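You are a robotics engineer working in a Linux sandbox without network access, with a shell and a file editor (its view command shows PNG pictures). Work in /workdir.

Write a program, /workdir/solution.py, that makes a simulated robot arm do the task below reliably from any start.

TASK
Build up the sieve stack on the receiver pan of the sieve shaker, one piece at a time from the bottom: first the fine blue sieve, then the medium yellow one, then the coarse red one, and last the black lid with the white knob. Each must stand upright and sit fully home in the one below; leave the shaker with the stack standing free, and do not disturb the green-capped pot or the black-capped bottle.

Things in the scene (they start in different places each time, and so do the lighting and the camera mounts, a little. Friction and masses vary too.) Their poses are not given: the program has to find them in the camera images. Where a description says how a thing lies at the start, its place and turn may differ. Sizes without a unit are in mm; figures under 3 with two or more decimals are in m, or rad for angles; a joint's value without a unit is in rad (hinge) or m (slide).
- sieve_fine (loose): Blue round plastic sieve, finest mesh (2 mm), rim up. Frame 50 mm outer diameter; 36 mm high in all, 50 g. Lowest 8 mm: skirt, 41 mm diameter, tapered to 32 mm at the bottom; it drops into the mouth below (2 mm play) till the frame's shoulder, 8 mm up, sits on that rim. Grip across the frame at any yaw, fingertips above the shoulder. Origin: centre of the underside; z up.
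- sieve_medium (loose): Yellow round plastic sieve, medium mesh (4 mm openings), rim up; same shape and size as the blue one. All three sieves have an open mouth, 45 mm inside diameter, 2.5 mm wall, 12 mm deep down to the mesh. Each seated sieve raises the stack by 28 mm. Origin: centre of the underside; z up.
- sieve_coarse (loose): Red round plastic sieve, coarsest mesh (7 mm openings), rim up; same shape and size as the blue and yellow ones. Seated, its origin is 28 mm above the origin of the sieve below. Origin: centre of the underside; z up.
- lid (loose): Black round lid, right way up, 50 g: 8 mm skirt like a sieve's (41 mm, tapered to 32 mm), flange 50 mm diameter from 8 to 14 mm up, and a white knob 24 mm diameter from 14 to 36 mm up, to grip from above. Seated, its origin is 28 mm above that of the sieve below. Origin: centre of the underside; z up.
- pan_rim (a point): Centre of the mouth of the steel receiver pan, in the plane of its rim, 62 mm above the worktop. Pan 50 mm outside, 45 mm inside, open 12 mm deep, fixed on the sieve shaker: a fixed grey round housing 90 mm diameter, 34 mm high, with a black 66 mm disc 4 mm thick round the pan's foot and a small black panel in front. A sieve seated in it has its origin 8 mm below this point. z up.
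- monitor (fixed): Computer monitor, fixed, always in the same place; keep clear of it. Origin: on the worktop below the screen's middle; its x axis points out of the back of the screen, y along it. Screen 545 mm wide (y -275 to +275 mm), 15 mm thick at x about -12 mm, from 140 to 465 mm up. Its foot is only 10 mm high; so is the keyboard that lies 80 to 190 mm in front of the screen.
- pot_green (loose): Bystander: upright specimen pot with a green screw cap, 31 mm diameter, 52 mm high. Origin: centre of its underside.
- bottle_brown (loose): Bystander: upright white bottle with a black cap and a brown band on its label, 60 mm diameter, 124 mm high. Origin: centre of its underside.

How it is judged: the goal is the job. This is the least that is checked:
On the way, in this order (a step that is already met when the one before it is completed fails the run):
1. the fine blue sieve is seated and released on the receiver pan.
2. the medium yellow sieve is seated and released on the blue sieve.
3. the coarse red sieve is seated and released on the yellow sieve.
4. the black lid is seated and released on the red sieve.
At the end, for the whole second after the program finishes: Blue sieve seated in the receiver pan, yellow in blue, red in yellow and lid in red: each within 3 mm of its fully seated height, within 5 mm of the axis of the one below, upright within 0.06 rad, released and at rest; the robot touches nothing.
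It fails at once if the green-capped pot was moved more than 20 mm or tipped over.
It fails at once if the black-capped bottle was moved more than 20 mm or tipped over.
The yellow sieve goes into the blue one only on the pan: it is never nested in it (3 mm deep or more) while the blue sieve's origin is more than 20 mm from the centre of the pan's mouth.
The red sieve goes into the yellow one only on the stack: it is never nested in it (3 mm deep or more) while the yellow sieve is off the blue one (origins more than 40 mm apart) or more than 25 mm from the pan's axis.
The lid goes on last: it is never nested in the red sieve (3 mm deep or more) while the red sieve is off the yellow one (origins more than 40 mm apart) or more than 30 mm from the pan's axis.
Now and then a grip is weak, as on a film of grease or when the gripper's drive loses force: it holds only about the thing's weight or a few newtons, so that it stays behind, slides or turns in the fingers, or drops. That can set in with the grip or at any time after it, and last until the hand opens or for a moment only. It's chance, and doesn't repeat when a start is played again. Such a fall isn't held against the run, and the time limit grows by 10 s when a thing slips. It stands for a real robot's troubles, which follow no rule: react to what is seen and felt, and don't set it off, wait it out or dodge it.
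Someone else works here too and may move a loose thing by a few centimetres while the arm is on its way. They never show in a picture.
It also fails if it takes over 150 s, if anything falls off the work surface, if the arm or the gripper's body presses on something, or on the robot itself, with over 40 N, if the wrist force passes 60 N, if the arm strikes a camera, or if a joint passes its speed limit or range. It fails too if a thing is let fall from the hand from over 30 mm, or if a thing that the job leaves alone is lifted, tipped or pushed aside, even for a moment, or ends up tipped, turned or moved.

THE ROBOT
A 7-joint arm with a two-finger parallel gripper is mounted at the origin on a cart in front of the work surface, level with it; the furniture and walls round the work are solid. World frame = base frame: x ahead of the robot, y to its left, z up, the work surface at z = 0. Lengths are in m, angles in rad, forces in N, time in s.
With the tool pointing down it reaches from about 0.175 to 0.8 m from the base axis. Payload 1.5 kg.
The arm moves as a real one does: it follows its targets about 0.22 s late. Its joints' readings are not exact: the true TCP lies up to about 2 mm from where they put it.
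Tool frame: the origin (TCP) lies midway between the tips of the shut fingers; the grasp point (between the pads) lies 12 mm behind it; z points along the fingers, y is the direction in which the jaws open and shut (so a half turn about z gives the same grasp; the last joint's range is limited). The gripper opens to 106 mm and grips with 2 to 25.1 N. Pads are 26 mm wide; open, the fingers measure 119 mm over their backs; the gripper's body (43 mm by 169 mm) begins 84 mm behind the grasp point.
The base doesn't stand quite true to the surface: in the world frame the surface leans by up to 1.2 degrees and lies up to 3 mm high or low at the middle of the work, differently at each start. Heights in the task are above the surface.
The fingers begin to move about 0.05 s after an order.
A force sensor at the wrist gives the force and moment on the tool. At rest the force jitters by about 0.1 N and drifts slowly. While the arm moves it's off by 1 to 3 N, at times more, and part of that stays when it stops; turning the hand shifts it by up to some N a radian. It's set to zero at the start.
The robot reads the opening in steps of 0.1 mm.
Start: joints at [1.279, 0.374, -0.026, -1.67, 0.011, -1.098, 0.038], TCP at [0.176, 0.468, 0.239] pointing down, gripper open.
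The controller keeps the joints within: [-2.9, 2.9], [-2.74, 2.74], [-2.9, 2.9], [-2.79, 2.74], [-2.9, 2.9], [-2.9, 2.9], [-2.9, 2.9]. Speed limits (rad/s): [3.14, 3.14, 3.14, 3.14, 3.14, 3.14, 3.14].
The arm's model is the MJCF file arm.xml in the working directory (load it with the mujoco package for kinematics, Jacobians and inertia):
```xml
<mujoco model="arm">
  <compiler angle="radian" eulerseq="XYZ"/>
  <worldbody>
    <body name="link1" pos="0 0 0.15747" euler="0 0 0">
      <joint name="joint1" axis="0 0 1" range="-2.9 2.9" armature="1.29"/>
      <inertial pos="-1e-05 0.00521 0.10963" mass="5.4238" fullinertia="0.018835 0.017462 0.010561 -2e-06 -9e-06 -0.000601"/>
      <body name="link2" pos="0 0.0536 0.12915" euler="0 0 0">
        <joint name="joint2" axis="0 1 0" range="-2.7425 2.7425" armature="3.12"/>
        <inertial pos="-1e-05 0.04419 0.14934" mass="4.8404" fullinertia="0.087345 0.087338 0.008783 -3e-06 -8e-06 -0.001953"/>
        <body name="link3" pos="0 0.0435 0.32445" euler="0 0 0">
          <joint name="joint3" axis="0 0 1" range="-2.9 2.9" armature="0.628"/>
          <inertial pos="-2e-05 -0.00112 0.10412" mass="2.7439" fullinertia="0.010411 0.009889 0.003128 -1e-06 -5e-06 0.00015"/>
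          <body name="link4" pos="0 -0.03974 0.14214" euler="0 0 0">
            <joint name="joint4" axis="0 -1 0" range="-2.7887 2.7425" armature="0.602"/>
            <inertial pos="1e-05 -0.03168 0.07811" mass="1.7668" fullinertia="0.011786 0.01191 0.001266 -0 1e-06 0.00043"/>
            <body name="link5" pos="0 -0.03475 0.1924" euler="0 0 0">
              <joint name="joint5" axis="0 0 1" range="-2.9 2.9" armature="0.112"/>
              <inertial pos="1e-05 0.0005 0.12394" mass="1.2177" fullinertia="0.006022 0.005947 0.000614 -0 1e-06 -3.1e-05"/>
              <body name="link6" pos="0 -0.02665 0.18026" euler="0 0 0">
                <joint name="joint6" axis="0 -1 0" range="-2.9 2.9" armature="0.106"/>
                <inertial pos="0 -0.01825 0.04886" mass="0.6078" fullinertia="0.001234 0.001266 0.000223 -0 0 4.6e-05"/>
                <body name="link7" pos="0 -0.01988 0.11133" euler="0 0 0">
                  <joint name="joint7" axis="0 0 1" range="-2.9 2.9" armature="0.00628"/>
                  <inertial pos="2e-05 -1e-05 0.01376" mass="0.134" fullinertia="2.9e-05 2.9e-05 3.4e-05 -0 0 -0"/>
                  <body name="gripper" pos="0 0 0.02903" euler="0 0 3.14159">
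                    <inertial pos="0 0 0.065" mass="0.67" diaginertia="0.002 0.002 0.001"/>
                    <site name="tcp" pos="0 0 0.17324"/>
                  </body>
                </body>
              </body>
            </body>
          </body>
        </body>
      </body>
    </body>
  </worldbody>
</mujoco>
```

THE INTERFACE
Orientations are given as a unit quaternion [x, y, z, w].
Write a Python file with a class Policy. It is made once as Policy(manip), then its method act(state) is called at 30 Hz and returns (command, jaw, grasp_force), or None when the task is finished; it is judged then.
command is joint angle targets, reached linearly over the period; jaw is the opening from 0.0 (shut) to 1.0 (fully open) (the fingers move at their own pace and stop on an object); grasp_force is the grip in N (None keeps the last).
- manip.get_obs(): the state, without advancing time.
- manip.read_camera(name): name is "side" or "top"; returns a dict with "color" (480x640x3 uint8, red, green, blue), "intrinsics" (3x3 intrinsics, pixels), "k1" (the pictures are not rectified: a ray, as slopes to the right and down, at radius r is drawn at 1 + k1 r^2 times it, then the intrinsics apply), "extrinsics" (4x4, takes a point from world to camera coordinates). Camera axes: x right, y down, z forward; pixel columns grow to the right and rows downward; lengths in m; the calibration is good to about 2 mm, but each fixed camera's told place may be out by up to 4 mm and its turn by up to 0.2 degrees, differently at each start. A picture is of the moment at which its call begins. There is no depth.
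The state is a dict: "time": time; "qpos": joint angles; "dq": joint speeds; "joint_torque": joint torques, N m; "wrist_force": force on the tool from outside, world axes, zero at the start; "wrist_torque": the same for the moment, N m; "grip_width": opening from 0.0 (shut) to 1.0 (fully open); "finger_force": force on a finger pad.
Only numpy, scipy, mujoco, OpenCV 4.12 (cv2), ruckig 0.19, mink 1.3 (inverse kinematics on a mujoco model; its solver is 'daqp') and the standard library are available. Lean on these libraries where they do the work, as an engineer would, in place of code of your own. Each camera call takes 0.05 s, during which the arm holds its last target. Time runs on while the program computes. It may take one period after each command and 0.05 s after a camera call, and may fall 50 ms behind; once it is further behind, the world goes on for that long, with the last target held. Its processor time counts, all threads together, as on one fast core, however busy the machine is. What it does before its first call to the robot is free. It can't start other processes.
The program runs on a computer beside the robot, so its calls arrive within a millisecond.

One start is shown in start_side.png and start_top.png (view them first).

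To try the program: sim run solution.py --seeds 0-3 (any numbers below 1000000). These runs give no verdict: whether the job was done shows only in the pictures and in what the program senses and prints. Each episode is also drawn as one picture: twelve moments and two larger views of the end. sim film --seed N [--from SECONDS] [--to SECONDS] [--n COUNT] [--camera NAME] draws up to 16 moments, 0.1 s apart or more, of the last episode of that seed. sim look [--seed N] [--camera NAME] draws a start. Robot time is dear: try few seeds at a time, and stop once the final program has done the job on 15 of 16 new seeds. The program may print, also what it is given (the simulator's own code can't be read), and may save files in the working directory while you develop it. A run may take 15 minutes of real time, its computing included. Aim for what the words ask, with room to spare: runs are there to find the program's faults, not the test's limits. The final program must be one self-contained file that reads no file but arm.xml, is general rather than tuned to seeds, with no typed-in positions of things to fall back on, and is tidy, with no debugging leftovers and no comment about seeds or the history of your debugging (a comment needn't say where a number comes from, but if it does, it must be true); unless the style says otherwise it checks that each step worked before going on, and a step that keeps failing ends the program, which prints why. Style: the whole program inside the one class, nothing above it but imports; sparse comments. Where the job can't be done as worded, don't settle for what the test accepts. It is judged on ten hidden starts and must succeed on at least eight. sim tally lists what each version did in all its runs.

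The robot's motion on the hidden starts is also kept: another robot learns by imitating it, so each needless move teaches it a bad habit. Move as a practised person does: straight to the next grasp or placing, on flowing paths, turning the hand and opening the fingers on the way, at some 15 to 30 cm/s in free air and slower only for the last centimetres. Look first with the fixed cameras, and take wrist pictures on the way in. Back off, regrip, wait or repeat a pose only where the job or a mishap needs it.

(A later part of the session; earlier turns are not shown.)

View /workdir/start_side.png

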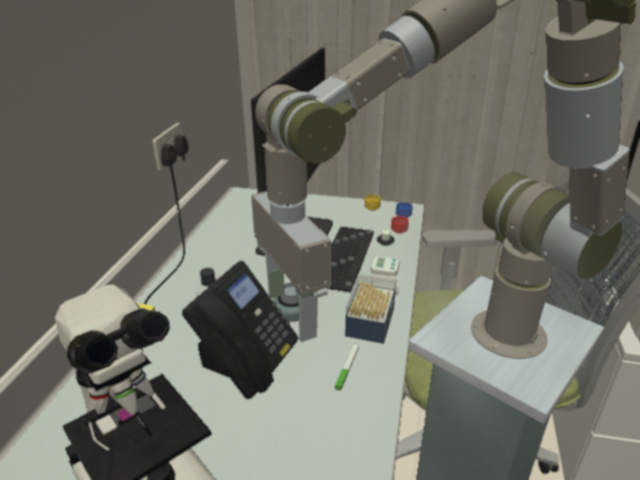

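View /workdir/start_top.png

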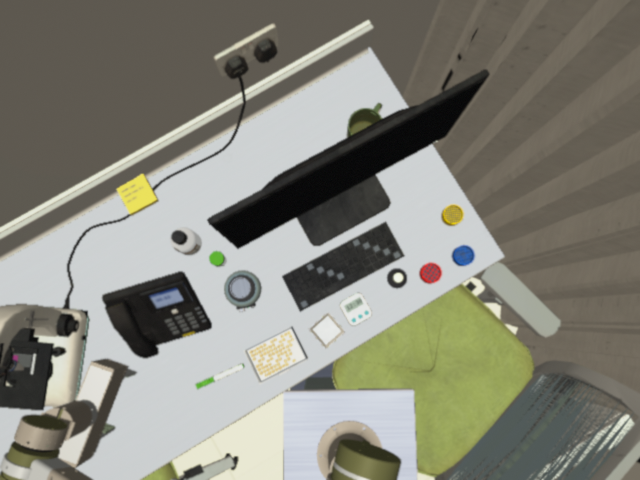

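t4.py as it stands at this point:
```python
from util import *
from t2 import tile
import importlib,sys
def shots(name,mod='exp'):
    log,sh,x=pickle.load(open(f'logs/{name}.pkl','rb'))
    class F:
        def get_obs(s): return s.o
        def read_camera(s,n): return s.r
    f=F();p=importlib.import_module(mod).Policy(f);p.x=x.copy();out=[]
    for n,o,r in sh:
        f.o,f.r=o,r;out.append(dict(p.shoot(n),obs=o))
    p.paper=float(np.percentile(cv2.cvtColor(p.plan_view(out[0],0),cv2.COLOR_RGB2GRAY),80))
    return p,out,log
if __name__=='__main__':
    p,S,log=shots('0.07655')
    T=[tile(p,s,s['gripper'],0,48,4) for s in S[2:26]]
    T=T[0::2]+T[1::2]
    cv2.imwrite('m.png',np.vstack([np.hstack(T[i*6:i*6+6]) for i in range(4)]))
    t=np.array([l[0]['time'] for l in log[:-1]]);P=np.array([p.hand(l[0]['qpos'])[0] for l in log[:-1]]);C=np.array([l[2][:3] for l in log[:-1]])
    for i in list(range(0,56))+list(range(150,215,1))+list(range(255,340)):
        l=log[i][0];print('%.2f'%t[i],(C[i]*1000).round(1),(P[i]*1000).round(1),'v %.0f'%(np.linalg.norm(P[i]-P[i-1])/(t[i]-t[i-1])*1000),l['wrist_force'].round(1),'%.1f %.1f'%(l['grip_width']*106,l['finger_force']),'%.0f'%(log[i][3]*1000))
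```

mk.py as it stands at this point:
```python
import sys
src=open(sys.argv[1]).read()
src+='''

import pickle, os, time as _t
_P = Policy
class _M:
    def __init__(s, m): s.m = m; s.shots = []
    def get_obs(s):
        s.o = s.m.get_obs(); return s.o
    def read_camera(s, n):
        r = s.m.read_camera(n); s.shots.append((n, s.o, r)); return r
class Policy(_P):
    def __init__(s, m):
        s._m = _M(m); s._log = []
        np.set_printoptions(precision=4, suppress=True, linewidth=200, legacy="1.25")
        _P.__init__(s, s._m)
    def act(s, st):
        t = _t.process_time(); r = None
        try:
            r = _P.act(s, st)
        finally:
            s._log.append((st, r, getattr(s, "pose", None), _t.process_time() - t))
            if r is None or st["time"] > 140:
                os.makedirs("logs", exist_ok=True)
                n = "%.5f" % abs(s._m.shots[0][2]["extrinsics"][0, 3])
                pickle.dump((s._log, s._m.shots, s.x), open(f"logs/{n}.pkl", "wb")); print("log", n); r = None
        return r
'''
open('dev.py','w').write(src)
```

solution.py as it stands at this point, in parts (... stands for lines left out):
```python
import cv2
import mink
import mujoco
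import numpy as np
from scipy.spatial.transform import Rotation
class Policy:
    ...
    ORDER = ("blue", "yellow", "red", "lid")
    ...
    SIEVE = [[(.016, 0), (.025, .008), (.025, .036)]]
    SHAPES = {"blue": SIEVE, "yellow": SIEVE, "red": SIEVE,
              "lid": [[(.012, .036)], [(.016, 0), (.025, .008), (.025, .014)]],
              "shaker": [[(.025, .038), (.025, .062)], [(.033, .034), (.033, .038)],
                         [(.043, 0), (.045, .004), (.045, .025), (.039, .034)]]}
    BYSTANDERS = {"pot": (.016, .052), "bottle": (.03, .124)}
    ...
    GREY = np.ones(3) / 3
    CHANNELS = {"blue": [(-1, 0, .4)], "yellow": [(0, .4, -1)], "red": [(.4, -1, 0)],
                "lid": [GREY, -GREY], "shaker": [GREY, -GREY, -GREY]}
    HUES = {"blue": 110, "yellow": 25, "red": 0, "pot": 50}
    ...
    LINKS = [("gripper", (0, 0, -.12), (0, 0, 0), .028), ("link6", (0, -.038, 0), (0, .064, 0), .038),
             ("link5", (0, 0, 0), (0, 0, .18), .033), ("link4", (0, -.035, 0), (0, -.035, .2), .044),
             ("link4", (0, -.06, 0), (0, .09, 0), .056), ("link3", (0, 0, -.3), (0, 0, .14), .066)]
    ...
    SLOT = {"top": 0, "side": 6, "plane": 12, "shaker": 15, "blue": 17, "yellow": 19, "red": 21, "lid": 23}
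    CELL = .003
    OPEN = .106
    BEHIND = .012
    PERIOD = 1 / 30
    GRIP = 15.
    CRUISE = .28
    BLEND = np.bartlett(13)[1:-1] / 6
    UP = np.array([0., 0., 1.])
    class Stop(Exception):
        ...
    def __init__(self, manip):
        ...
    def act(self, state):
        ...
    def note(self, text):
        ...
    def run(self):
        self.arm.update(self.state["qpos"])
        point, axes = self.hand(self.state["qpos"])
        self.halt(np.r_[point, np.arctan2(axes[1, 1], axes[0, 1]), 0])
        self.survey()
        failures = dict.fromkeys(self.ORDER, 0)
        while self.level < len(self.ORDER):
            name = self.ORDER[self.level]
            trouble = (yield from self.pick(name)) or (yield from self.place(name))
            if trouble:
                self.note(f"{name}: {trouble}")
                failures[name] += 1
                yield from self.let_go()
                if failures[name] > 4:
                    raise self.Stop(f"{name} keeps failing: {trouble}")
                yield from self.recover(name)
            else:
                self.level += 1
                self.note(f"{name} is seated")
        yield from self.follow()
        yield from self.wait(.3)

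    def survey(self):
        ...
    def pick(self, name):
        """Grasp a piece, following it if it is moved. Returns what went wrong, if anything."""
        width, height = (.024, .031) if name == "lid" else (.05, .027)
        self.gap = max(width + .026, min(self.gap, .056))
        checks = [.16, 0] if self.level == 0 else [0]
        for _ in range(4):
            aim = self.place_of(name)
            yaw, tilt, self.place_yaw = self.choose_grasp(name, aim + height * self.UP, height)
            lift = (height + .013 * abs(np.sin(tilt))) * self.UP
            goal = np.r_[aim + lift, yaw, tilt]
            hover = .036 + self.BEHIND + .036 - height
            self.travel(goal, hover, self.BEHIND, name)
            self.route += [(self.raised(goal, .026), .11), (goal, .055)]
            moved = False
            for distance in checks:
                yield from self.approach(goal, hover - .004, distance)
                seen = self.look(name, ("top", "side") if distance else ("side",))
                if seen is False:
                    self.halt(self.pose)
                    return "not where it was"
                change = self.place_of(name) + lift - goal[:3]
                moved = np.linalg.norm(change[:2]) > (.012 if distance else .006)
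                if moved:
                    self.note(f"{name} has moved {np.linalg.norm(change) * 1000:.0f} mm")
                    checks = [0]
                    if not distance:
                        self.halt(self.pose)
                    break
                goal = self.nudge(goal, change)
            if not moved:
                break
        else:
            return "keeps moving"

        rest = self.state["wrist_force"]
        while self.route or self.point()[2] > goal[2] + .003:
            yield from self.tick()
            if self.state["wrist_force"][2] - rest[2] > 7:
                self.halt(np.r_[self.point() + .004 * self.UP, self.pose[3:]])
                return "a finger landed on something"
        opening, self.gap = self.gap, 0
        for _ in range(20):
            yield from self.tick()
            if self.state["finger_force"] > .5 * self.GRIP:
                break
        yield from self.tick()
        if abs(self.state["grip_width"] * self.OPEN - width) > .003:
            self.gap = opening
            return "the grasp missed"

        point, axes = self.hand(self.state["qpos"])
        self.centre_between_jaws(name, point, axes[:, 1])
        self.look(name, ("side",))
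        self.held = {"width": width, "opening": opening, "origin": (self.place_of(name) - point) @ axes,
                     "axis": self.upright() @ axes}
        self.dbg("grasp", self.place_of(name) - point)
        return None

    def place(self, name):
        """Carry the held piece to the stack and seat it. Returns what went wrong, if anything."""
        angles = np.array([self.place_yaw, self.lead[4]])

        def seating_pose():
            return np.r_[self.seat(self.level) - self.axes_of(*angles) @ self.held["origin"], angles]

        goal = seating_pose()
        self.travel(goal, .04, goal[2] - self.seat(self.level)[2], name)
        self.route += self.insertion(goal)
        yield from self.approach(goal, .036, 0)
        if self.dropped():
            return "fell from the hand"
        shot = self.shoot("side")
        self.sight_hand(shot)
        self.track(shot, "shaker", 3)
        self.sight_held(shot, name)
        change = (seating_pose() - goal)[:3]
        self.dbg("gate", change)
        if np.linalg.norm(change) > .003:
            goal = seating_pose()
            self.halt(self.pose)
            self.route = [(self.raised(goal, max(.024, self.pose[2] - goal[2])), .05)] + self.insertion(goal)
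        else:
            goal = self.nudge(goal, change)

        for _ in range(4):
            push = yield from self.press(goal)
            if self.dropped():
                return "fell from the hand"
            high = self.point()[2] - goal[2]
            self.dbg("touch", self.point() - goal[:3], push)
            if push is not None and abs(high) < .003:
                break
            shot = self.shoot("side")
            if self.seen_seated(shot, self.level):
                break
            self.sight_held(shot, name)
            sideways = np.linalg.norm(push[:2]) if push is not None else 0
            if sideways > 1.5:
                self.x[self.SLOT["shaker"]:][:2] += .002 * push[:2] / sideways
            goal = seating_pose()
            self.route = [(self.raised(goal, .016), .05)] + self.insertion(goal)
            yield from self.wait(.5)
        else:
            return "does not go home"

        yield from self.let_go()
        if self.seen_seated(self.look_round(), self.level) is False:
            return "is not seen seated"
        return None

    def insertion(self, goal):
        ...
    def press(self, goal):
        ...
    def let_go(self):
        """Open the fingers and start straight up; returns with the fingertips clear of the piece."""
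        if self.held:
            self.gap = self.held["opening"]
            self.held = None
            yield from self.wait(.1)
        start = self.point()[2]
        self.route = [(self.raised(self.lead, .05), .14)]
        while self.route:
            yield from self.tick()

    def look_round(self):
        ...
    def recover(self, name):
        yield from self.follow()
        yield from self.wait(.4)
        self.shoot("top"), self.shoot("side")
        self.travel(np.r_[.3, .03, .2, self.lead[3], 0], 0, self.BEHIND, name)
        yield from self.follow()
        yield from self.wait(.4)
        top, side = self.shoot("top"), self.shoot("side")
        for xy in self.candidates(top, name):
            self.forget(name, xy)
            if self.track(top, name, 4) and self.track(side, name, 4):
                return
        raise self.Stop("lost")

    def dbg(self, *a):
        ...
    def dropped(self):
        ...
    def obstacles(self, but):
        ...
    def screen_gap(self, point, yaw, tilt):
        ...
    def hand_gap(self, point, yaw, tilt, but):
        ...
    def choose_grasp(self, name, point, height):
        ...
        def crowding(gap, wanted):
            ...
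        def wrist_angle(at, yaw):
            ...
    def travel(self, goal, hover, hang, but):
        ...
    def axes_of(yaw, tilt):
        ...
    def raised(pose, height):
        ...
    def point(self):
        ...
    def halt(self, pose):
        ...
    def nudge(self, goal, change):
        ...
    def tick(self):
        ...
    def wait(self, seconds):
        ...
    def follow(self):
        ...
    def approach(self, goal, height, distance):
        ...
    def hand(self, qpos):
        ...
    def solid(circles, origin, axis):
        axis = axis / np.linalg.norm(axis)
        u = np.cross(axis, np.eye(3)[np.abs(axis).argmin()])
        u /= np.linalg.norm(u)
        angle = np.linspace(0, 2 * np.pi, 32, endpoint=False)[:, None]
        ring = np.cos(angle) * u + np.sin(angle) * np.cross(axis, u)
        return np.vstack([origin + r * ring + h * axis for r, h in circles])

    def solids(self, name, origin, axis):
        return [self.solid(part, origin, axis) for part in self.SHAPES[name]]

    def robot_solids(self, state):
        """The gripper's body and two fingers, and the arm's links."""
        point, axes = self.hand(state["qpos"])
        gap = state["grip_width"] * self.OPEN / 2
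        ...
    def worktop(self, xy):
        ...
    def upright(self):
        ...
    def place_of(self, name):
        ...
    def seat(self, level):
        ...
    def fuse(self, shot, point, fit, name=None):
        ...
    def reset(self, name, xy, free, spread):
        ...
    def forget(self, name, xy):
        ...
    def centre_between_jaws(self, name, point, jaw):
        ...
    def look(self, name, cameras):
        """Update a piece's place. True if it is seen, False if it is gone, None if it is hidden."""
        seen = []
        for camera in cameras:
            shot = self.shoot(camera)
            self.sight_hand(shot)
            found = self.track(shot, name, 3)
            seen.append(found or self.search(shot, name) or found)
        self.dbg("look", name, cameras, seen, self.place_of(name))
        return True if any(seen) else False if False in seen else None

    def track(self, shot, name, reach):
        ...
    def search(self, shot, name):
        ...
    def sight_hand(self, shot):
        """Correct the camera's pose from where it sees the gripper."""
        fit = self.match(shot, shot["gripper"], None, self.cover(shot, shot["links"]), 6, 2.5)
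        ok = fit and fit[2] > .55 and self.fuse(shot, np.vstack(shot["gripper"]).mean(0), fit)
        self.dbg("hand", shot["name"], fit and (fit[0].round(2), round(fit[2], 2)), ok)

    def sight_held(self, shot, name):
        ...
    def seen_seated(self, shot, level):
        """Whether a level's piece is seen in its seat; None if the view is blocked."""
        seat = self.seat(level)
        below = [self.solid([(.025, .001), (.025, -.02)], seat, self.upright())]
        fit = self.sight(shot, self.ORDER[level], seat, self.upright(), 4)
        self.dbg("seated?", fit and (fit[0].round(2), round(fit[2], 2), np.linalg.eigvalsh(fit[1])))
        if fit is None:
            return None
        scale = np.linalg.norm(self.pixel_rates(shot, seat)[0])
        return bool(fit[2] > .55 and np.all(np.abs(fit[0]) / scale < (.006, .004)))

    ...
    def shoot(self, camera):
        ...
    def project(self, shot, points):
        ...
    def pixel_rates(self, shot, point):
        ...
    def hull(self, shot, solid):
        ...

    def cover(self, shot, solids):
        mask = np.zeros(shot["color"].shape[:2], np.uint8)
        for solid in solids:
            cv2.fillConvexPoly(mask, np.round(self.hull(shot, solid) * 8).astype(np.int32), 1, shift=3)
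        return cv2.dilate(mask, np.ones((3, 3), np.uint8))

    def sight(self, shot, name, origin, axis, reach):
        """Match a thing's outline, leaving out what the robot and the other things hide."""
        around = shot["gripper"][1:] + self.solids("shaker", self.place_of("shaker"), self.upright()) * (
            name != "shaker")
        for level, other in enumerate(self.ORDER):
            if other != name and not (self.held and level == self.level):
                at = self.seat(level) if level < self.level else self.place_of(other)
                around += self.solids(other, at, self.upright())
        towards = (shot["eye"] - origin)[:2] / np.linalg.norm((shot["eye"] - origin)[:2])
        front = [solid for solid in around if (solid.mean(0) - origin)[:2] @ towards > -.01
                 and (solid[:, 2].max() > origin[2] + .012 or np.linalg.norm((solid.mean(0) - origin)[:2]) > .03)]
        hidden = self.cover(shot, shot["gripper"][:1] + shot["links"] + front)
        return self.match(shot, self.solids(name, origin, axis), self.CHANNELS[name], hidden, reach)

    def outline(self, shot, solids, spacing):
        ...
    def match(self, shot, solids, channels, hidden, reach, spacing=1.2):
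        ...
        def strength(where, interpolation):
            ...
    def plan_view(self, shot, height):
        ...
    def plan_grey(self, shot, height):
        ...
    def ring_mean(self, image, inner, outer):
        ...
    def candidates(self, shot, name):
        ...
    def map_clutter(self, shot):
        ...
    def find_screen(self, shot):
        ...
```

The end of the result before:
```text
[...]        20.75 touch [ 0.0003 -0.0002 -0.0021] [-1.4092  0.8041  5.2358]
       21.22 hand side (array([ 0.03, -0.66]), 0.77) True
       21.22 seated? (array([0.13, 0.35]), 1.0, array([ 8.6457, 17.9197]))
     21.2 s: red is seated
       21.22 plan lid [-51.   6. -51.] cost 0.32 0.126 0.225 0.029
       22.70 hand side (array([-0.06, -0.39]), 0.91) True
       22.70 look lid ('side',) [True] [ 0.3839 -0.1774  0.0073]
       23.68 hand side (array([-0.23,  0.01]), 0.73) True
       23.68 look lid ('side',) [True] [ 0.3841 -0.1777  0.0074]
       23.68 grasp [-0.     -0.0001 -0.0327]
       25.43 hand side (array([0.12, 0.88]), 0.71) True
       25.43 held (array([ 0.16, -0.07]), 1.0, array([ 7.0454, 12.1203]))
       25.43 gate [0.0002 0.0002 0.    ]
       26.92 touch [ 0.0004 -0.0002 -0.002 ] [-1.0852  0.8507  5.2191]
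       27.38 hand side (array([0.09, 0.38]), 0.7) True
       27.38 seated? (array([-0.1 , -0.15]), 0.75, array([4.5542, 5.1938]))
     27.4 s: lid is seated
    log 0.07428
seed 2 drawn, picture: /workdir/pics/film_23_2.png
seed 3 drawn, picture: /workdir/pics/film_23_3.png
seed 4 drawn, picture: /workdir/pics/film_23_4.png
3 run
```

```bash
cd /workdir; cat > t6.py <<'E'
from t4 import *
import solution
solution.Policy.dbg=lambda *a:None
T=[]
for nm,ts in(('0.08063',(9.53,10.54,12.12,25.46,27.31)),('0.07372',(7.69,19.64,22.43,30.32,32.04))):
    p,S,log=shots(nm,'solution')
    for t in ts:
        s=min(S,key=lambda s:abs(s['obs']['time']-t));T.append(tile(p,s,s['gripper'],0,56,4))
cv2.imwrite('m.png',np.vstack([np.hstack(T[i*5:i*5+5]) for i in range(2)]))
p,S,log=shots('0.07428','solution')
for l in log:
    if 12.2<l[0]['time']<13.3: print('%.2f'%l[0]['time'],(l[2][:3]*1000).round(1),(p.hand(l[0]['qpos'])[0]*1000).round(1),l[0]['wrist_force'].round(1),l[0]['finger_force'])
E
python t6.py
```

View /workdir/m.png

```text
12.23 [ 625.9 -212.5  117.8] [ 625.9 -212.6  121.2] [-0.   1.3 -0.9] 7.8717284764616124
12.27 [ 625.9 -212.5  117.4] [ 625.9 -212.6  120.7] [ 0.1  1.4 -0.8] 7.87207599301837
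12.30 [ 625.9 -212.5  117. ] [ 625.9 -212.6  120.2] [-0.3  0.9 -0.8] 7.871729656121715
12.33 [ 625.9 -212.5  116.6] [ 625.9 -212.6  119.8] [ 0.   1.2 -0.1] 7.871872438731771
12.37 [ 625.9 -212.5  116.2] [ 625.9 -212.5  119.3] [0.3 0.8 0. ] 7.872064257344391
12.40 [ 625.9 -212.5  115.8] [ 625.9 -212.5  118.9] [ 0.2  0.8 -0.2] 7.871691169420956
12.43 [ 625.9 -212.5  115.4] [ 625.9 -212.5  118.5] [-0.3  0.9 -0.4] 7.871650775714443
12.47 [ 625.9 -212.5  115. ] [ 625.9 -212.5  118.1] [-0.1  1.1 -0.3] 7.8717182830905585
12.50 [ 625.9 -212.5  114.6] [ 625.9 -212.5  117.6] [-0.2  0.8 -0.4] 7.87198100110345
12.53 [ 625.9 -212.5  114.2] [ 625.9 -212.5  117.2] [ 0.   0.7 -0.5] 7.871814030113455
12.57 [ 625.9 -212.5  113.8] [ 625.9 -212.5  116.8] [-0.2  1.1 -0.5] 7.87188989322658
12.60 [ 625.9 -212.5  113.4] [ 625.9 -212.5  116.4] [-0.2  1.4 -0.6] 7.872042922140281
12.63 [ 625.9 -212.5  113. ] [ 625.9 -212.5  116. ] [-0.   1.2 -0.3] 7.871611974037478
12.67 [ 625.9 -212.5  112.6] [ 625.9 -212.5  115.6] [-0.   1.3  0.6] 7.871928968829707
12.70 [ 625.9 -212.5  112.3] [ 625.9 -212.5  115.4] [-0.5  1.4  1. ] 7.872142494381933
12.73 [ 625.9 -212.5  112. ] [ 626.  -212.5  115.2] [-0.5  1.4  0.9] 7.8721450551529415
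12.77 [ 625.9 -212.5  111.7] [ 626.1 -212.5  114.9] [-0.3  1.3  1. ] 7.871608306777489
12.80 [ 625.9 -212.5  111.5] [ 626.1 -212.5  114.4] [-0.2  0.9  0.7] 7.871982995966391
12.83 [ 625.9 -212.5  111.4] [ 626.1 -212.5  113.9] [0.1 1.  0.5] 7.871879164758866
12.87 [ 625.9 -212.5  111.3] [ 626.1 -212.5  113.5] [-0.1  1.2  0.6] 7.871938888083605
12.90 [ 625.9 -212.5  111.2] [ 626.1 -212.6  113.1] [-0.2  1.   0.8] 7.872201546097131
12.93 [ 625.9 -212.5  111.2] [ 626.1 -212.6  112.8] [-0.5  0.8  0.9] 7.871863198488427
12.97 [ 625.9 -212.5  111.2] [ 626.1 -212.6  112.4] [-0.3  1.   1. ] 7.871785204933985
13.05 [ 625.9 -212.5  111.2] [ 626.  -212.6  111.9] [-0.3  1.   1. ] 7.872015219800232
13.08 [ 625.9 -212.5  111.2] [ 626.  -212.6  111.7] [-0.2  1.1  0.2] 2.4449675350979305e-06
13.12 [ 625.9 -212.5  111.3] [ 625.8 -212.5  111.4] [-0.2  1.  -0.3] 0.0
13.15 [ 625.9 -212.5  111.7] [ 625.7 -212.4  111.2] [-0.3  1.  -0.2] 0.0
13.18 [ 625.9 -212.5  112.5] [ 625.6 -212.3  111.1] [-0.   1.1  0. ] 0.0
13.22 [ 625.9 -212.5  113.8] [ 625.7 -212.4  111.1] [-0.2  1.2  0. ] 0.0
13.25 [ 625.9 -212.5  115.8] [ 625.7 -212.4  111.1] [-0.2  1.2  0.3] 0.0
13.28 [ 625.9 -212.5  118.5] [ 625.7 -212.5  111.2] [-0.2  1.3  0.5] 0.0
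```

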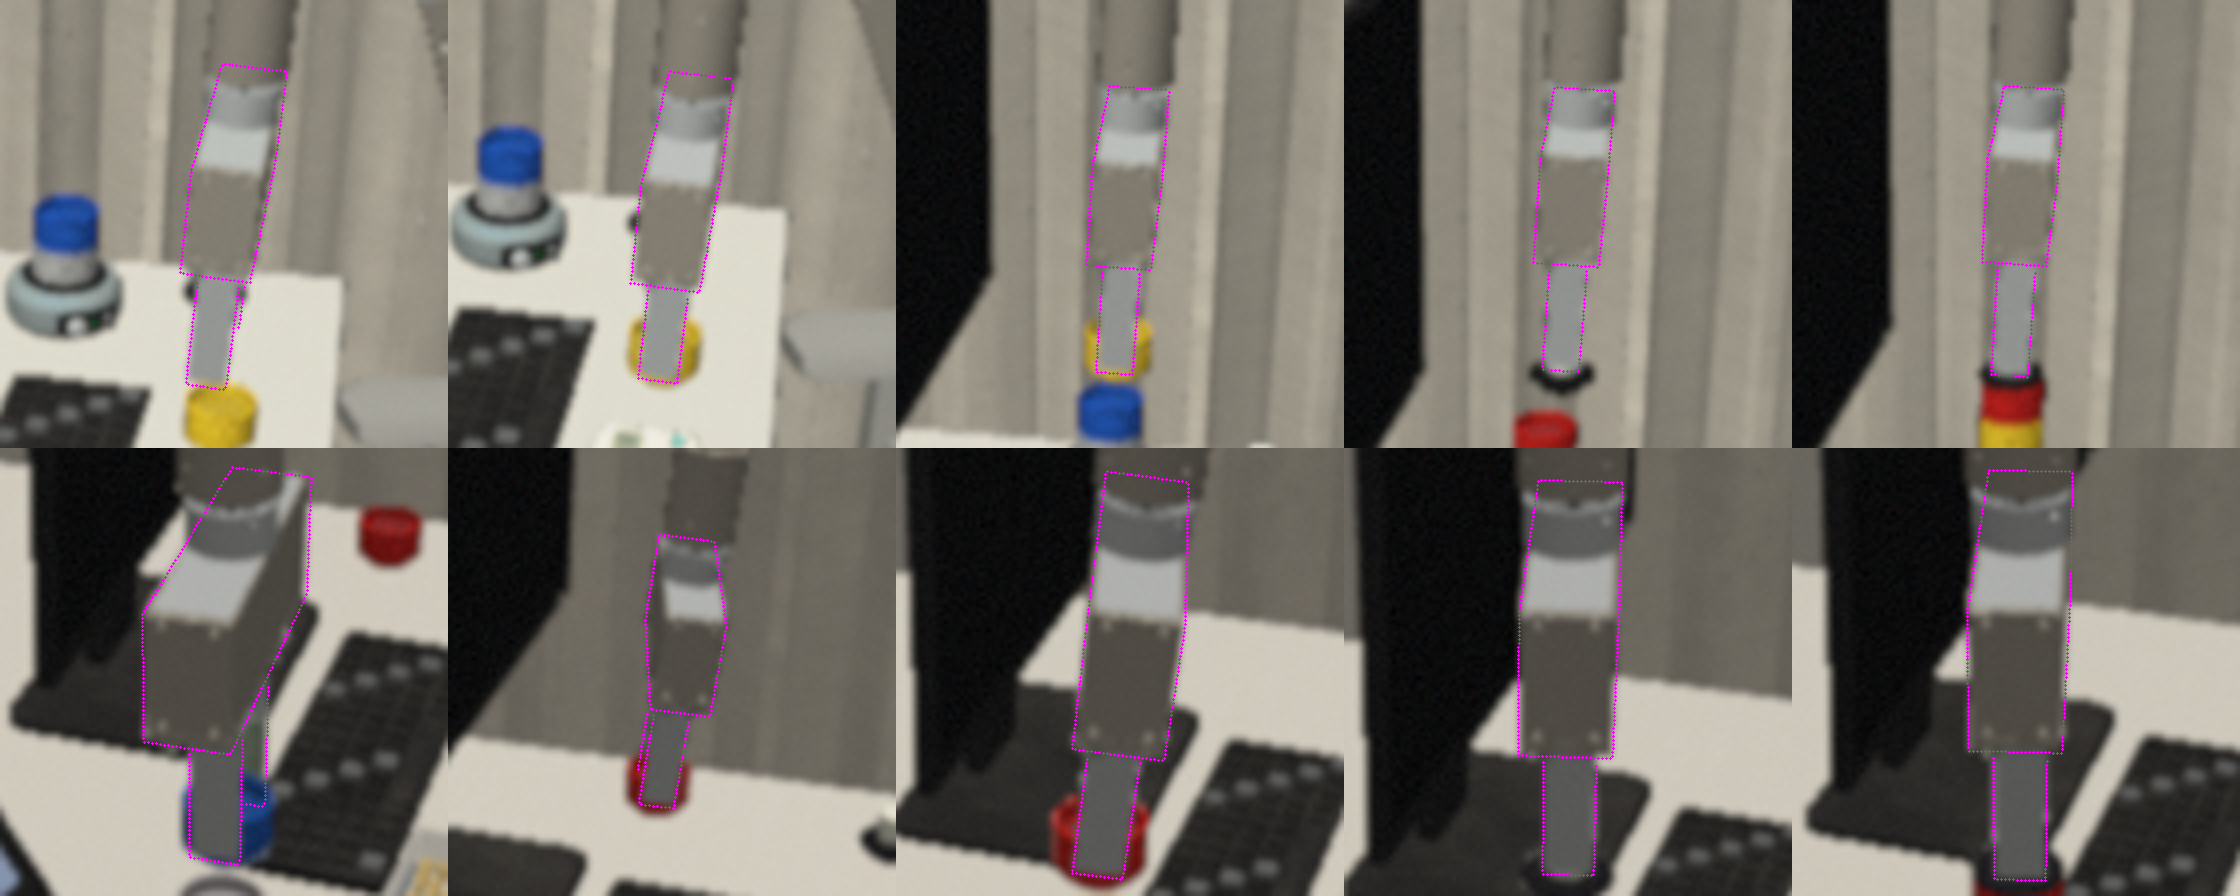

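```bash
cd /workdir; cat > t7.py <<'E'
from t4 import *
import solution,glob,os
solution.Policy.dbg=lambda *a:None
data=[shots(os.path.basename(f)[:-4],'solution') for f in sorted(glob.glob('logs/*.pkl'))]
def test(label,fn):
    out={'top':[],'side':[]};bad=0;q=[]
    for p,S,log in data:
        r={'top':[],'side':[]}
        for s in S[2:]:
            f=p.match(s,fn(p,s),None,p.cover(s,s['links']),4,2.)
            if f: r[s['name']].append(f[0]);q.append(f[2])
        for k in r:
            if len(r[k])>3: out[k].append(np.array(r[k])-np.median(r[k],0))
    print(label,*['%s mad %s big %d/%d'%(k,np.median(np.abs(np.vstack(out[k])),0).round(2),(np.abs(np.vstack(out[k])).max(1)>1).sum(),len(np.vstack(out[k]))) for k in out],np.mean(q).round(3))
c=np.array([(a,b,cc) for a in(0,1) for b in(0,1) for cc in(0,1)])
def mk(top=-.161,bot=-.091,tip=.012,face=True,ins=0,w=.013,th=.0065):
    def fn(p,s):
        pt,ax=s['hand'];g=s['obs']['grip_width']*.053
        B=lambda lo,hi: pt+np.where(c,hi,lo)@ax.T
        F=sorted([B((-w,g,bot),(w,g+th,tip)),B((-w,-g-th,bot),(w,-g,tip))],key=lambda f:np.linalg.norm(f.mean(0)-s['eye']))
        return [B((-.0215+ins/3,-.0845+ins,top),(.0215-ins/3,.0845-ins,top))]*face+[B((-.0215,-.0845,top),(.0215,.0845,bot))]+F
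    return fn
test('old',mk(face=False))
for top in(-.159,-.161,-.163):
  for ins in (0,.003): test((top,ins),mk(top=top,ins=ins))
for bot in(-.087,-.089,-.093):test(bot,mk(bot=bot))
for tip in(.010,.014):test(tip,mk(tip=tip))
for w,th in((.012,.0065),(.013,.005),(.013,.008)):test((w,th),mk(w=w,th=th))
p,S,log=shots('0.07428','solution');last=-1
for l in log:
    if abs(l[0]['finger_force']-last)>.3: print('%.2f %.2f %.1f'%(l[0]['time'],l[0]['finger_force'],l[0]['grip_width']*106));last=l[0]['finger_force']
E
python t7.py
```

```text
old top mad [0.14 0.1 ] big 2/36 side mad [0.1  0.31] big 16/92 0.757
(-0.159, 0) top mad [0.25 0.26] big 4/35 side mad [0.09 0.2 ] big 5/92 0.743
(-0.159, 0.003) top mad [0.58 0.23] big 6/35 side mad [0.09 0.16] big 3/92 0.735
(-0.161, 0) top mad [0.14 0.29] big 3/36 side mad [0.08 0.19] big 1/92 0.771
(-0.161, 0.003) top mad [0.56 0.32] big 9/35 side mad [0.07 0.19] big 2/92 0.746
(-0.163, 0) top mad [0.2  0.27] big 3/36 side mad [0.08 0.17] big 1/92 0.76
(-0.163, 0.003) top mad [0.6  0.29] big 8/35 side mad [0.08 0.18] big 0/92 0.724
-0.087 top mad [0.22 0.23] big 3/36 side mad [0.09 0.13] big 1/92 0.747
-0.089 top mad [0.18 0.27] big 3/36 side mad [0.08 0.13] big 2/92 0.771
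-0.093 top mad [0.15 0.28] big 6/36 side mad [0.09 0.22] big 8/92 0.744
0.01 top mad [0.14 0.29] big 3/36 side mad [0.1  0.14] big 1/92 0.77
0.014 top mad [0.15 0.29] big 3/36 side mad [0.08 0.2 ] big 1/92 0.764
(0.012, 0.0065) top mad [0.15 0.29] big 3/36 side mad [0.1  0.15] big 0/92 0.756
(0.013, 0.005) top mad [0.13 0.29] big 3/36 side mad [0.08 0.15] big 2/92 0.764
(0.013, 0.008) top mad [0.15 0.29] big 3/36 side mad [0.09 0.19] big 2/92 0.772
0.00 0.00 105.9
4.60 15.00 48.9
7.30 0.00 49.8
9.87 15.01 50.3
11.77 12.34 50.3
11.80 8.78 50.5
11.83 8.08 50.5
13.08 0.00 51.4
16.72 15.01 50.2
20.82 0.13 51.0
23.65 15.00 23.4
26.98 0.06 24.2
```

```bash
cd /workdir; python - <<'E'
s=open('solution.py').read()
def R(a,b):
    global s
    assert a in s,a
    s=s.replace(a,b)
R("-.091","-.09")
R('''        fit = self.match(shot, shot["gripper"], None, self.cover(shot, shot["links"]), 6, 2.5)
''','''        top_face = [shot["gripper"][0][::2]] if shot["name"] == "side" else []
        fit = self.match(shot, top_face + shot["gripper"], None, self.cover(shot, shot["links"]), 6, 2)
''')
R('''        self.dbg("hand", shot["name"], fit and (fit[0].round(2), round(fit[2], 2)), ok)
''','''        if not ok or self.state["time"] > 6 and np.abs(fit[0]).max() > 1: self.dbg("hand", shot["name"], fit and (fit[0].round(2), round(fit[2], 2)), ok)
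''')
R('''    def solids(self, name, origin, axis):
        return [self.solid(part, origin, axis) for part in self.SHAPES[name]]''','''    def solids(self, name, origin, axis, above=0):
        return [self.solid([(r, h) for r, h in part if h >= above], origin, axis) for part in self.SHAPES[name]]''')
R("def sight(self, shot, name, origin, axis, reach):","def sight(self, shot, name, origin, axis, reach, above=0):")
R("self.match(shot, self.solids(name, origin, axis), self","self.match(shot, self.solids(name, origin, axis, above), self")
R('''        below = [self.solid([(.025, .001), (.025, -.02)], seat, self.upright())]
''','')
R("seat, self.upright(), 4)","seat, self.upright(), 4, above=.008)")
R('''        if self.seen_seated(self.look_round(), self.level) is False:''','''        if name == self.ORDER[-1]:
            yield from self.follow()
            yield from self.wait(.2)
        if self.seen_seated(self.look_round(), self.level) is False:''')
R('''        yield from self.follow()
        yield from self.wait(.3)

''','''
''')
R('''        start = self.point()[2]
''','')
R('''        self.dbg("grasp", self.place_of(name) - point)
''','')
R('''        self.dbg("look", name, cameras, seen, self.place_of(name))''','''        if not all(seen): self.dbg("look", name, cameras, seen, self.place_of(name))''')
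R('''        self.dbg("gate", change)
''','')
open('solution.py','w').write(s)
m=open('mk.py').read()
m=m.replace('''        t = _t.process_time(); r = None
''','''        t = _t.process_time(); r = None
        if s.held and abs(st["finger_force"] - getattr(s, "_f", 15)) > 2.5:
            s._f = st["finger_force"]; print("   %.2f pad %.1f w %.1f" % (st["time"], s._f, st["grip_width"] * 106), s.point())
''')
open('mk.py','w').write(m)
E
python mk.py solution.py; sim run dev.py --seeds 5-12 | grep -v "is seated"
```

```text
seed 5: ran (33.98 s, 0.15 s of it while the program computed)
  peaks (forces smoothed over 0.04 s; joint_speed as a share of its limit): {'wrist_N': 8.15, 'joint_speed': 0.29}
  printed:
       0.00 plan blue [-15.   0. -27.] cost 0.26 0.04 0.151 0.044
       3.18 hand top None None
       7.88 held (array([-0.39, -0.19]), 1.0, array([12.5636, 15.8486]))
       9.10 touch [0.0005 0.0002 0.    ] [-1.7615 -0.8009  8.373 ]
       9.57 seated? (array([-0.34, -0.21]), 1.0, array([15.2181, 16.1229]))
       9.57 plan yellow [-39.   0. -45.] cost 0.02 0.051 0.051 0.065
       15.45 held (array([-0.4 , -0.07]), 1.0, array([ 7.4245, 26.4676]))
       16.70 touch [ 0.0004  0.0002 -0.0002] [-1.6185 -0.2967  8.7446]
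       17.17 seated? (array([-0.11,  0.07]), 0.95, array([ 7.4354, 25.2814]))
       17.17 plan red [-27.   0. -33.] cost 0.09 0.02 0.141 0.051
       22.55 held (array([-0.1 ,  0.19]), 0.94, array([13.4782, 15.7859]))
       23.87 touch [ 0.0004  0.0003 -0.0005] [-1.2817 -0.937   8.9762]
       24.33 seated? (array([-0.41,  0.19]), 0.94, array([11.3237, 15.4153]))
       24.33 plan lid [-45.   0. -45.] cost 0.01 0.37 0.15 0.066
       30.32 held (array([-0.  , -0.18]), 0.63, array([4.4312, 7.9678]))
       31.63 touch [ 0.0004  0.0002 -0.0007] [-1.5579 -0.5064  6.851 ]
       32.63 seated? (array([-0.36,  0.86]), 0.62, array([13.073 , 18.8451]))
    log 0.07290
seed 6: ran (27.38 s, 0.15 s of it while the program computed)
  peaks (forces smoothed over 0.04 s; joint_speed as a share of its limit): {'wrist_N': 6.72, 'joint_speed': 0.28}
  printed:
       0.00 plan blue [-39.   0. -45.] cost 0.06 0.047 0.178 0.053
       4.27 search found blue [ 0.0073 -0.0052 -0.0001] 1.0
       5.68 held (array([-0.2 , -0.34]), 1.0, array([ 6.9476, 13.4568]))
       7.07 touch [ 0.0005 -0.0003 -0.0013] [-0.8045  0.8277  5.5098]
       7.53 seated? (array([-0.23,  0.14]), 1.0, array([6.3952, 8.9197]))
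       7.53 plan yellow [-45.   0. -51.] cost 0.01 0.019 0.162 0.052
       10.78 held (array([-0.08, -1.12]), 1.0, array([ 5.8583, 18.5532]))
       12.10 touch [-0.0004  0.001   0.0021] [-3.0824  2.7843  6.2659]
       12.57 seated? (array([-0.15, -0.62]), 1.0, array([ 4.9371, 19.1735]))
       12.57 plan red [-51.   0. -51.] cost 0.00 0.084 0.058 0.052
       18.32 held (array([ 0.49, -0.26]), 1.0, array([11.4416, 19.5228]))
       19.50 touch [ 0.0002 -0.0001  0.0008] [-0.4494  0.5302  4.1363]
       19.97 seated? (array([-0.  , -0.57]), 1.0, array([ 5.3421, 18.2091]))
       19.97 plan lid [-45.   0. -51.] cost 0.25 0.078 0.186 0.052
       23.72 held (array([-0.39, -0.85]), 1.0, array([ 7.7394, 13.5681]))
       25.03 touch [ 0.0003 -0.0001 -0.0005] [-0.6603  0.7794  4.4097]
       26.03 seated? (array([-0.2 ,  0.31]), 0.81, array([ 8.4715, 21.0509]))
    log 0.04658
seed 7: ran (36.62 s, 0.15 s of it while the program computed)
  peaks (forces smoothed over 0.04 s; joint_speed as a share of its limit): {'wrist_N': 10.8, 'joint_speed': 0.27}
  printed:
       0.00 plan blue [-63.   0. -57.] cost 0.21 0.018 0.187 0.048
       6.78 held (array([-0.33, -0.99]), 1.0, array([ 8.5696, 25.7287]))
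       7.90 touch [-0.0003  0.0003  0.0019] [-3.293  -0.2313 11.2168]
       8.37 seated? (array([-0.23, -0.63]), 1.0, array([ 8.2506, 20.1579]))
       8.37 plan yellow [-51.   0. -45.] cost 0.01 0.026 0.174 0.04
       14.78 held (array([-1.01, -1.08]), 0.98, array([ 8.4688, 26.0936]))
       16.10 touch [0.0003 0.0002 0.002 ] [-1.9608 -0.4618  9.2146]
       16.57 seated? (array([-0.18, -0.59]), 0.97, array([ 5.3127, 27.5446]))
       16.57 plan red [-45.   0. -45.] cost 0.00 0.019 0.066 0.041
       22.52 held (array([-0.94, -0.31]), 0.65, array([ 4.0363, 14.5199]))
       23.80 touch [ 0.0003  0.0002 -0.0006] [-1.0972 -0.5018  7.8157]
       24.27 seated? (array([-0.24, -0.56]), 0.92, array([ 7.1012, 25.4599]))
       24.27 plan lid [-45.   0. -45.] cost 0.00 0.344 0.135 0.041
       30.05 held (array([-3.91,  4.27]), 0.33, array([1.3098, 8.8395]))
       31.37 touch [ 0.0003  0.0001 -0.0007] [-1.4242 -0.2927  6.5968]
       32.37 seated? (array([-1.97, -0.6 ]), 0.55, array([ 9.4257, 16.9555]))
     32.4 s: lid: is not seen seated
    Stopped: lost
    log 0.04854
seed 8: ran (28.32 s, 0.15 s of it while the program computed)
  peaks (forces smoothed over 0.04 s; joint_speed as a share of its limit): {'wrist_N': 6.92, 'joint_speed': 0.34}; upsets: ['sieve_fine was moved 16 mm at 2.7 s']
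  printed:
       0.00 plan blue [-15.   0. -33.] cost 0.20 0.02 0.156 0.039
       2.72 hand top (array([ 1.05, -1.15]), 0.5) False
       2.72 search found blue [0.0091 0.013  0.    ] 1.0
      2.7 s: blue has moved 16 mm
       2.72 plan blue [  3.   0. -15.] cost 0.40 0.02 0.143 0.039
       5.78 held (array([-0.59, -0.17]), 1.0, array([ 7.8496, 14.861 ]))
       7.13 touch [ 0.0004 -0.0002 -0.001 ] [-0.5863  0.8773  4.1117]
       7.60 seated? (array([-0.35,  0.1 ]), 0.97, array([ 9.7721, 14.5128]))
       7.60 plan yellow [-39.   0. -45.] cost 0.08 0.075 0.161 0.04
       11.32 held (array([0.16, 0.01]), 1.0, array([ 9.3177, 17.3976]))
       12.77 touch [ 0.0006 -0.0004 -0.0014] [-0.7955  1.1639  7.2894]
       13.23 seated? (array([0.13, 0.13]), 0.9, array([6.2393, 9.5384]))
       13.23 plan red [-27.   0. -39.] cost 0.25 0.068 0.153 0.04
       16.72 held (array([ 0.39, -0.19]), 1.0, array([12.4333, 13.7434]))
       18.13 touch [ 0.0004 -0.0001 -0.0008] [-1.0171  0.988   7.3288]
       18.60 seated? (array([-0.1 ,  0.19]), 1.0, array([8.7385, 9.796 ]))
       18.60 plan lid [-51.   0. -51.] cost 0.01 0.105 0.082 0.04
       24.58 held (array([ 0.03, -0.25]), 1.0, array([ 8.0226, 13.0116]))
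       25.97 touch [ 0.0003 -0.0002 -0.0013] [-0.8233  0.7588  4.5475]
       26.97 seated? (array([0.16, 0.65]), 0.83, array([ 7.7038, 15.9032]))
    log 0.06810
seed 9: ran (34.02 s, 0.15 s of it while the program computed)
  peaks (forces smoothed over 0.04 s; joint_speed as a share of its limit): {'wrist_N': 7.84, 'joint_speed': 0.27}; upsets: ['sieve_fine was moved 22 mm at 2.5 s']
  printed:
       0.00 plan blue [-33.   0. -39.] cost 0.04 0.02 0.173 0.038
       2.55 search found blue [-0.0193 -0.0108  0.0002] 1.0
      2.5 s: blue has moved 23 mm
       2.55 plan blue [-38.   0. -44.] cost 0.01 0.029 0.196 0.045
       6.68 held (array([-0.35, -0.28]), 1.0, array([ 6.7157, 26.2983]))
       8.10 touch [ 0.0002  0.0001 -0.002 ] [-1.9527 -0.8703  8.7264]
       8.57 seated? (array([-0.19,  0.76]), 1.0, array([ 8.0915, 27.9519]))
       8.57 plan yellow [-44.   0. -44.] cost 0.00 0.037 0.138 0.044
       14.42 held (array([-0.17, -0.42]), 0.95, array([ 8.4643, 27.923 ]))
       15.73 touch [ 0.0003  0.0001 -0.0007] [-1.2618 -0.5457  7.8873]
       16.20 seated? (array([-0.12,  0.41]), 0.93, array([ 7.1419, 25.2855]))
       16.20 plan red [-44.   0. -44.] cost 0.00 0.05 0.041 0.044
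       22.02 held (array([-0.1 , -0.26]), 0.86, array([ 8.7305, 21.6387]))
       23.30 touch [ 0.0004  0.0002 -0.0008] [-1.2972 -0.064   7.2706]
       23.77 seated? (array([-0.27,  0.56]), 0.9, array([ 5.7493, 28.2326]))
       23.77 plan lid [-38.   0. -44.] cost 0.02 0.448 0.091 0.044
       30.32 held (array([7.89, 5.41]), 0.21, array([3.0673, 4.5368]))
       31.67 touch [ 0.0004  0.0002 -0.0015] [-1.1788 -0.1234  6.6002]
       32.67 seated? (array([-0.28,  0.95]), 0.57, array([14.5861, 16.5555]))
    log 0.07552
seed 10: ran (29.11 s, 0.14 s of it while the program computed)
  peaks (forces smoothed over 0.04 s; joint_speed as a share of its limit): {'wrist_N': 5.8, 'joint_speed': 0.29}
  printed:
       0.00 plan blue [-81.  12. -69.] cost 1.16 0.017 0.182 0.041
       6.21 held (array([-0.18, -0.14]), 1.0, array([12.5374, 13.5731]))
       7.59 touch [ 0.0008 -0.0003 -0.0011] [-1.0056  0.3202  4.2538]
       8.06 seated? (array([-0.21,  0.26]), 1.0, array([ 7.1833, 10.5367]))
       8.06 plan yellow [-63.   9. -63.] cost 0.64 0.024 0.209 0.026
       11.74 held (array([-0.3 ,  0.08]), 1.0, array([11.1514, 18.213 ]))
       13.16 touch [ 0.0009 -0.0004 -0.0008] [-1.2996  0.7107  6.6764]
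       13.62 seated? (array([-0.36,  0.1 ]), 1.0, array([ 4.4689, 14.795 ]))
       13.62 plan red [-57.  12. -57.] cost 0.64 0.087 0.077 0.041
       19.44 held (array([ 0.23, -0.06]), 1.0, array([13.2775, 19.8489]))
       20.79 touch [ 0.0004 -0.0003 -0.0013] [-0.9196  0.1107  3.0051]
       21.26 seated? (array([-0.11,  0.76]), 1.0, array([10.2367, 15.8064]))
       21.26 plan lid [-51.  12. -51.] cost 0.63 0.107 0.212 0.04
       25.34 held (array([-0.16, -0.36]), 1.0, array([ 8.2015, 13.0691]))
       26.76 touch [ 0.0006 -0.     -0.0011] [-1.3746  0.7928  5.7791]
       27.76 seated? (array([-0.1 ,  0.75]), 0.82, array([ 7.0066, 19.4313]))
    log 0.05863
seed 11: ran (28.22 s, 0.15 s of it while the program computed)
  peaks (forces smoothed over 0.04 s; joint_speed as a share of its limit): {'wrist_N': 6.59, 'joint_speed': 0.28}
  printed:
       0.00 plan blue [-39.   0. -45.] cost 0.06 0.018 0.172 0.062
       2.82 hand top None None
       5.82 held (array([ 0.17, -0.07]), 1.0, array([11.2609, 19.2078]))
       7.13 touch [ 0.0005 -0.0005  0.    ] [-1.0991  0.7565  6.4292]
       7.60 seated? (array([-0.06, -0.12]), 1.0, array([ 6.3267, 10.0594]))
       7.60 plan yellow [-51.   0. -51.] cost 0.29 0.073 0.191 0.063
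       10.95 held (array([ 0.27, -0.03]), 1.0, array([12.6697, 16.8368]))
       12.30 touch [ 0.0005 -0.0003 -0.0004] [-1.0886  0.4925  5.5317]
       12.77 seated? (array([-0.06,  0.02]), 1.0, array([ 4.2318, 16.7114]))
       12.77 plan red [-63.   3. -57.] cost 0.21 0.034 0.028 0.079
       18.85 held (array([-0.07, -0.2 ]), 1.0, array([12.4   , 16.3165]))
       20.20 touch [ 0.0006 -0.0003 -0.0003] [-0.7923  0.8901  7.1903]
       20.67 seated? (array([-0.05,  0.24]), 1.0, array([ 6.6104, 16.5115]))
       20.67 plan lid [-57.   0. -57.] cost 0.00 0.066 0.152 0.063
       24.55 held (array([ 0.03, -0.41]), 1.0, array([ 8.8293, 11.3579]))
       25.87 touch [ 0.0003 -0.0002 -0.0001] [-0.7062  1.2634  6.5688]
       26.87 seated? (array([-0.26,  0.41]), 0.84, array([ 7.4734, 19.1728]))
    log 0.06341
seed 12: ran (36.55 s, 0.15 s of it while the program computed)
  peaks (forces smoothed over 0.04 s; joint_speed as a share of its limit): {'wrist_N': 7.23, 'joint_speed': 0.26}
  printed:
       0.00 plan blue [-39.   3. -51.] cost 0.23 0.027 0.176 0.029
       3.05 hand top None None
       7.55 held (array([-0.1 , -0.13]), 1.0, array([ 7.6513, 27.8045]))
       8.77 touch [0.0008 0.0002 0.0004] [-1.3184 -0.2806  8.2615]
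       9.23 seated? (array([-0.46, -0.53]), 1.0, array([ 6.39  , 26.3233]))
       9.23 plan yellow [-51.   3. -51.] cost 0.17 0.073 0.195 0.03
       14.58 held (array([-0.29, -0.06]), 0.96, array([13.3626, 23.1424]))
       15.83 touch [ 0.0004  0.0001 -0.0001] [-1.9206 -0.5109  7.1637]
       16.30 seated? (array([-0.13,  0.24]), 0.97, array([ 5.9403, 26.823 ]))
       16.30 plan red [-33.   3. -51.] cost 0.30 0.046 0.095 0.03
       22.62 held (array([ 0.06, -0.53]), 0.81, array([ 5.45  , 16.6005]))
       23.87 touch [ 0.0005  0.0002 -0.0003] [-1.531  -0.3052  7.5324]
       24.33 seated? (array([-0.43, -0.06]), 0.9, array([ 6.184 , 25.3152]))
       24.33 plan lid [-51.   3. -51.] cost 0.16 0.307 0.073 0.03
       29.88 held (array([-1.58,  3.82]), 0.31, array([0.763 , 4.8158]))
       31.23 touch [ 0.0005  0.0002 -0.0011] [-1.2711 -0.334   6.868 ]
       32.23 seated? (array([-0.93,  0.86]), 0.37, array([ 5.3721, 14.357 ]))
     32.2 s: lid: is not seen seated
    Stopped: lost
    log 0.04597
seed 5 drawn, picture: /workdir/pics/film_31_5.png
seed 6 drawn, picture: /workdir/pics/film_31_6.png
seed 7 drawn, picture: /workdir/pics/film_31_7.png
seed 8 drawn, picture: /workdir/pics/film_31_8.png
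seed 9 drawn, picture: /workdir/pics/film_31_9.png
seed 10 drawn, picture: /workdir/pics/film_31_10.png
seed 11 drawn, picture: /workdir/pics/film_31_11.png
seed 12 drawn, picture: /workdir/pics/film_31_12.png
8 run
```

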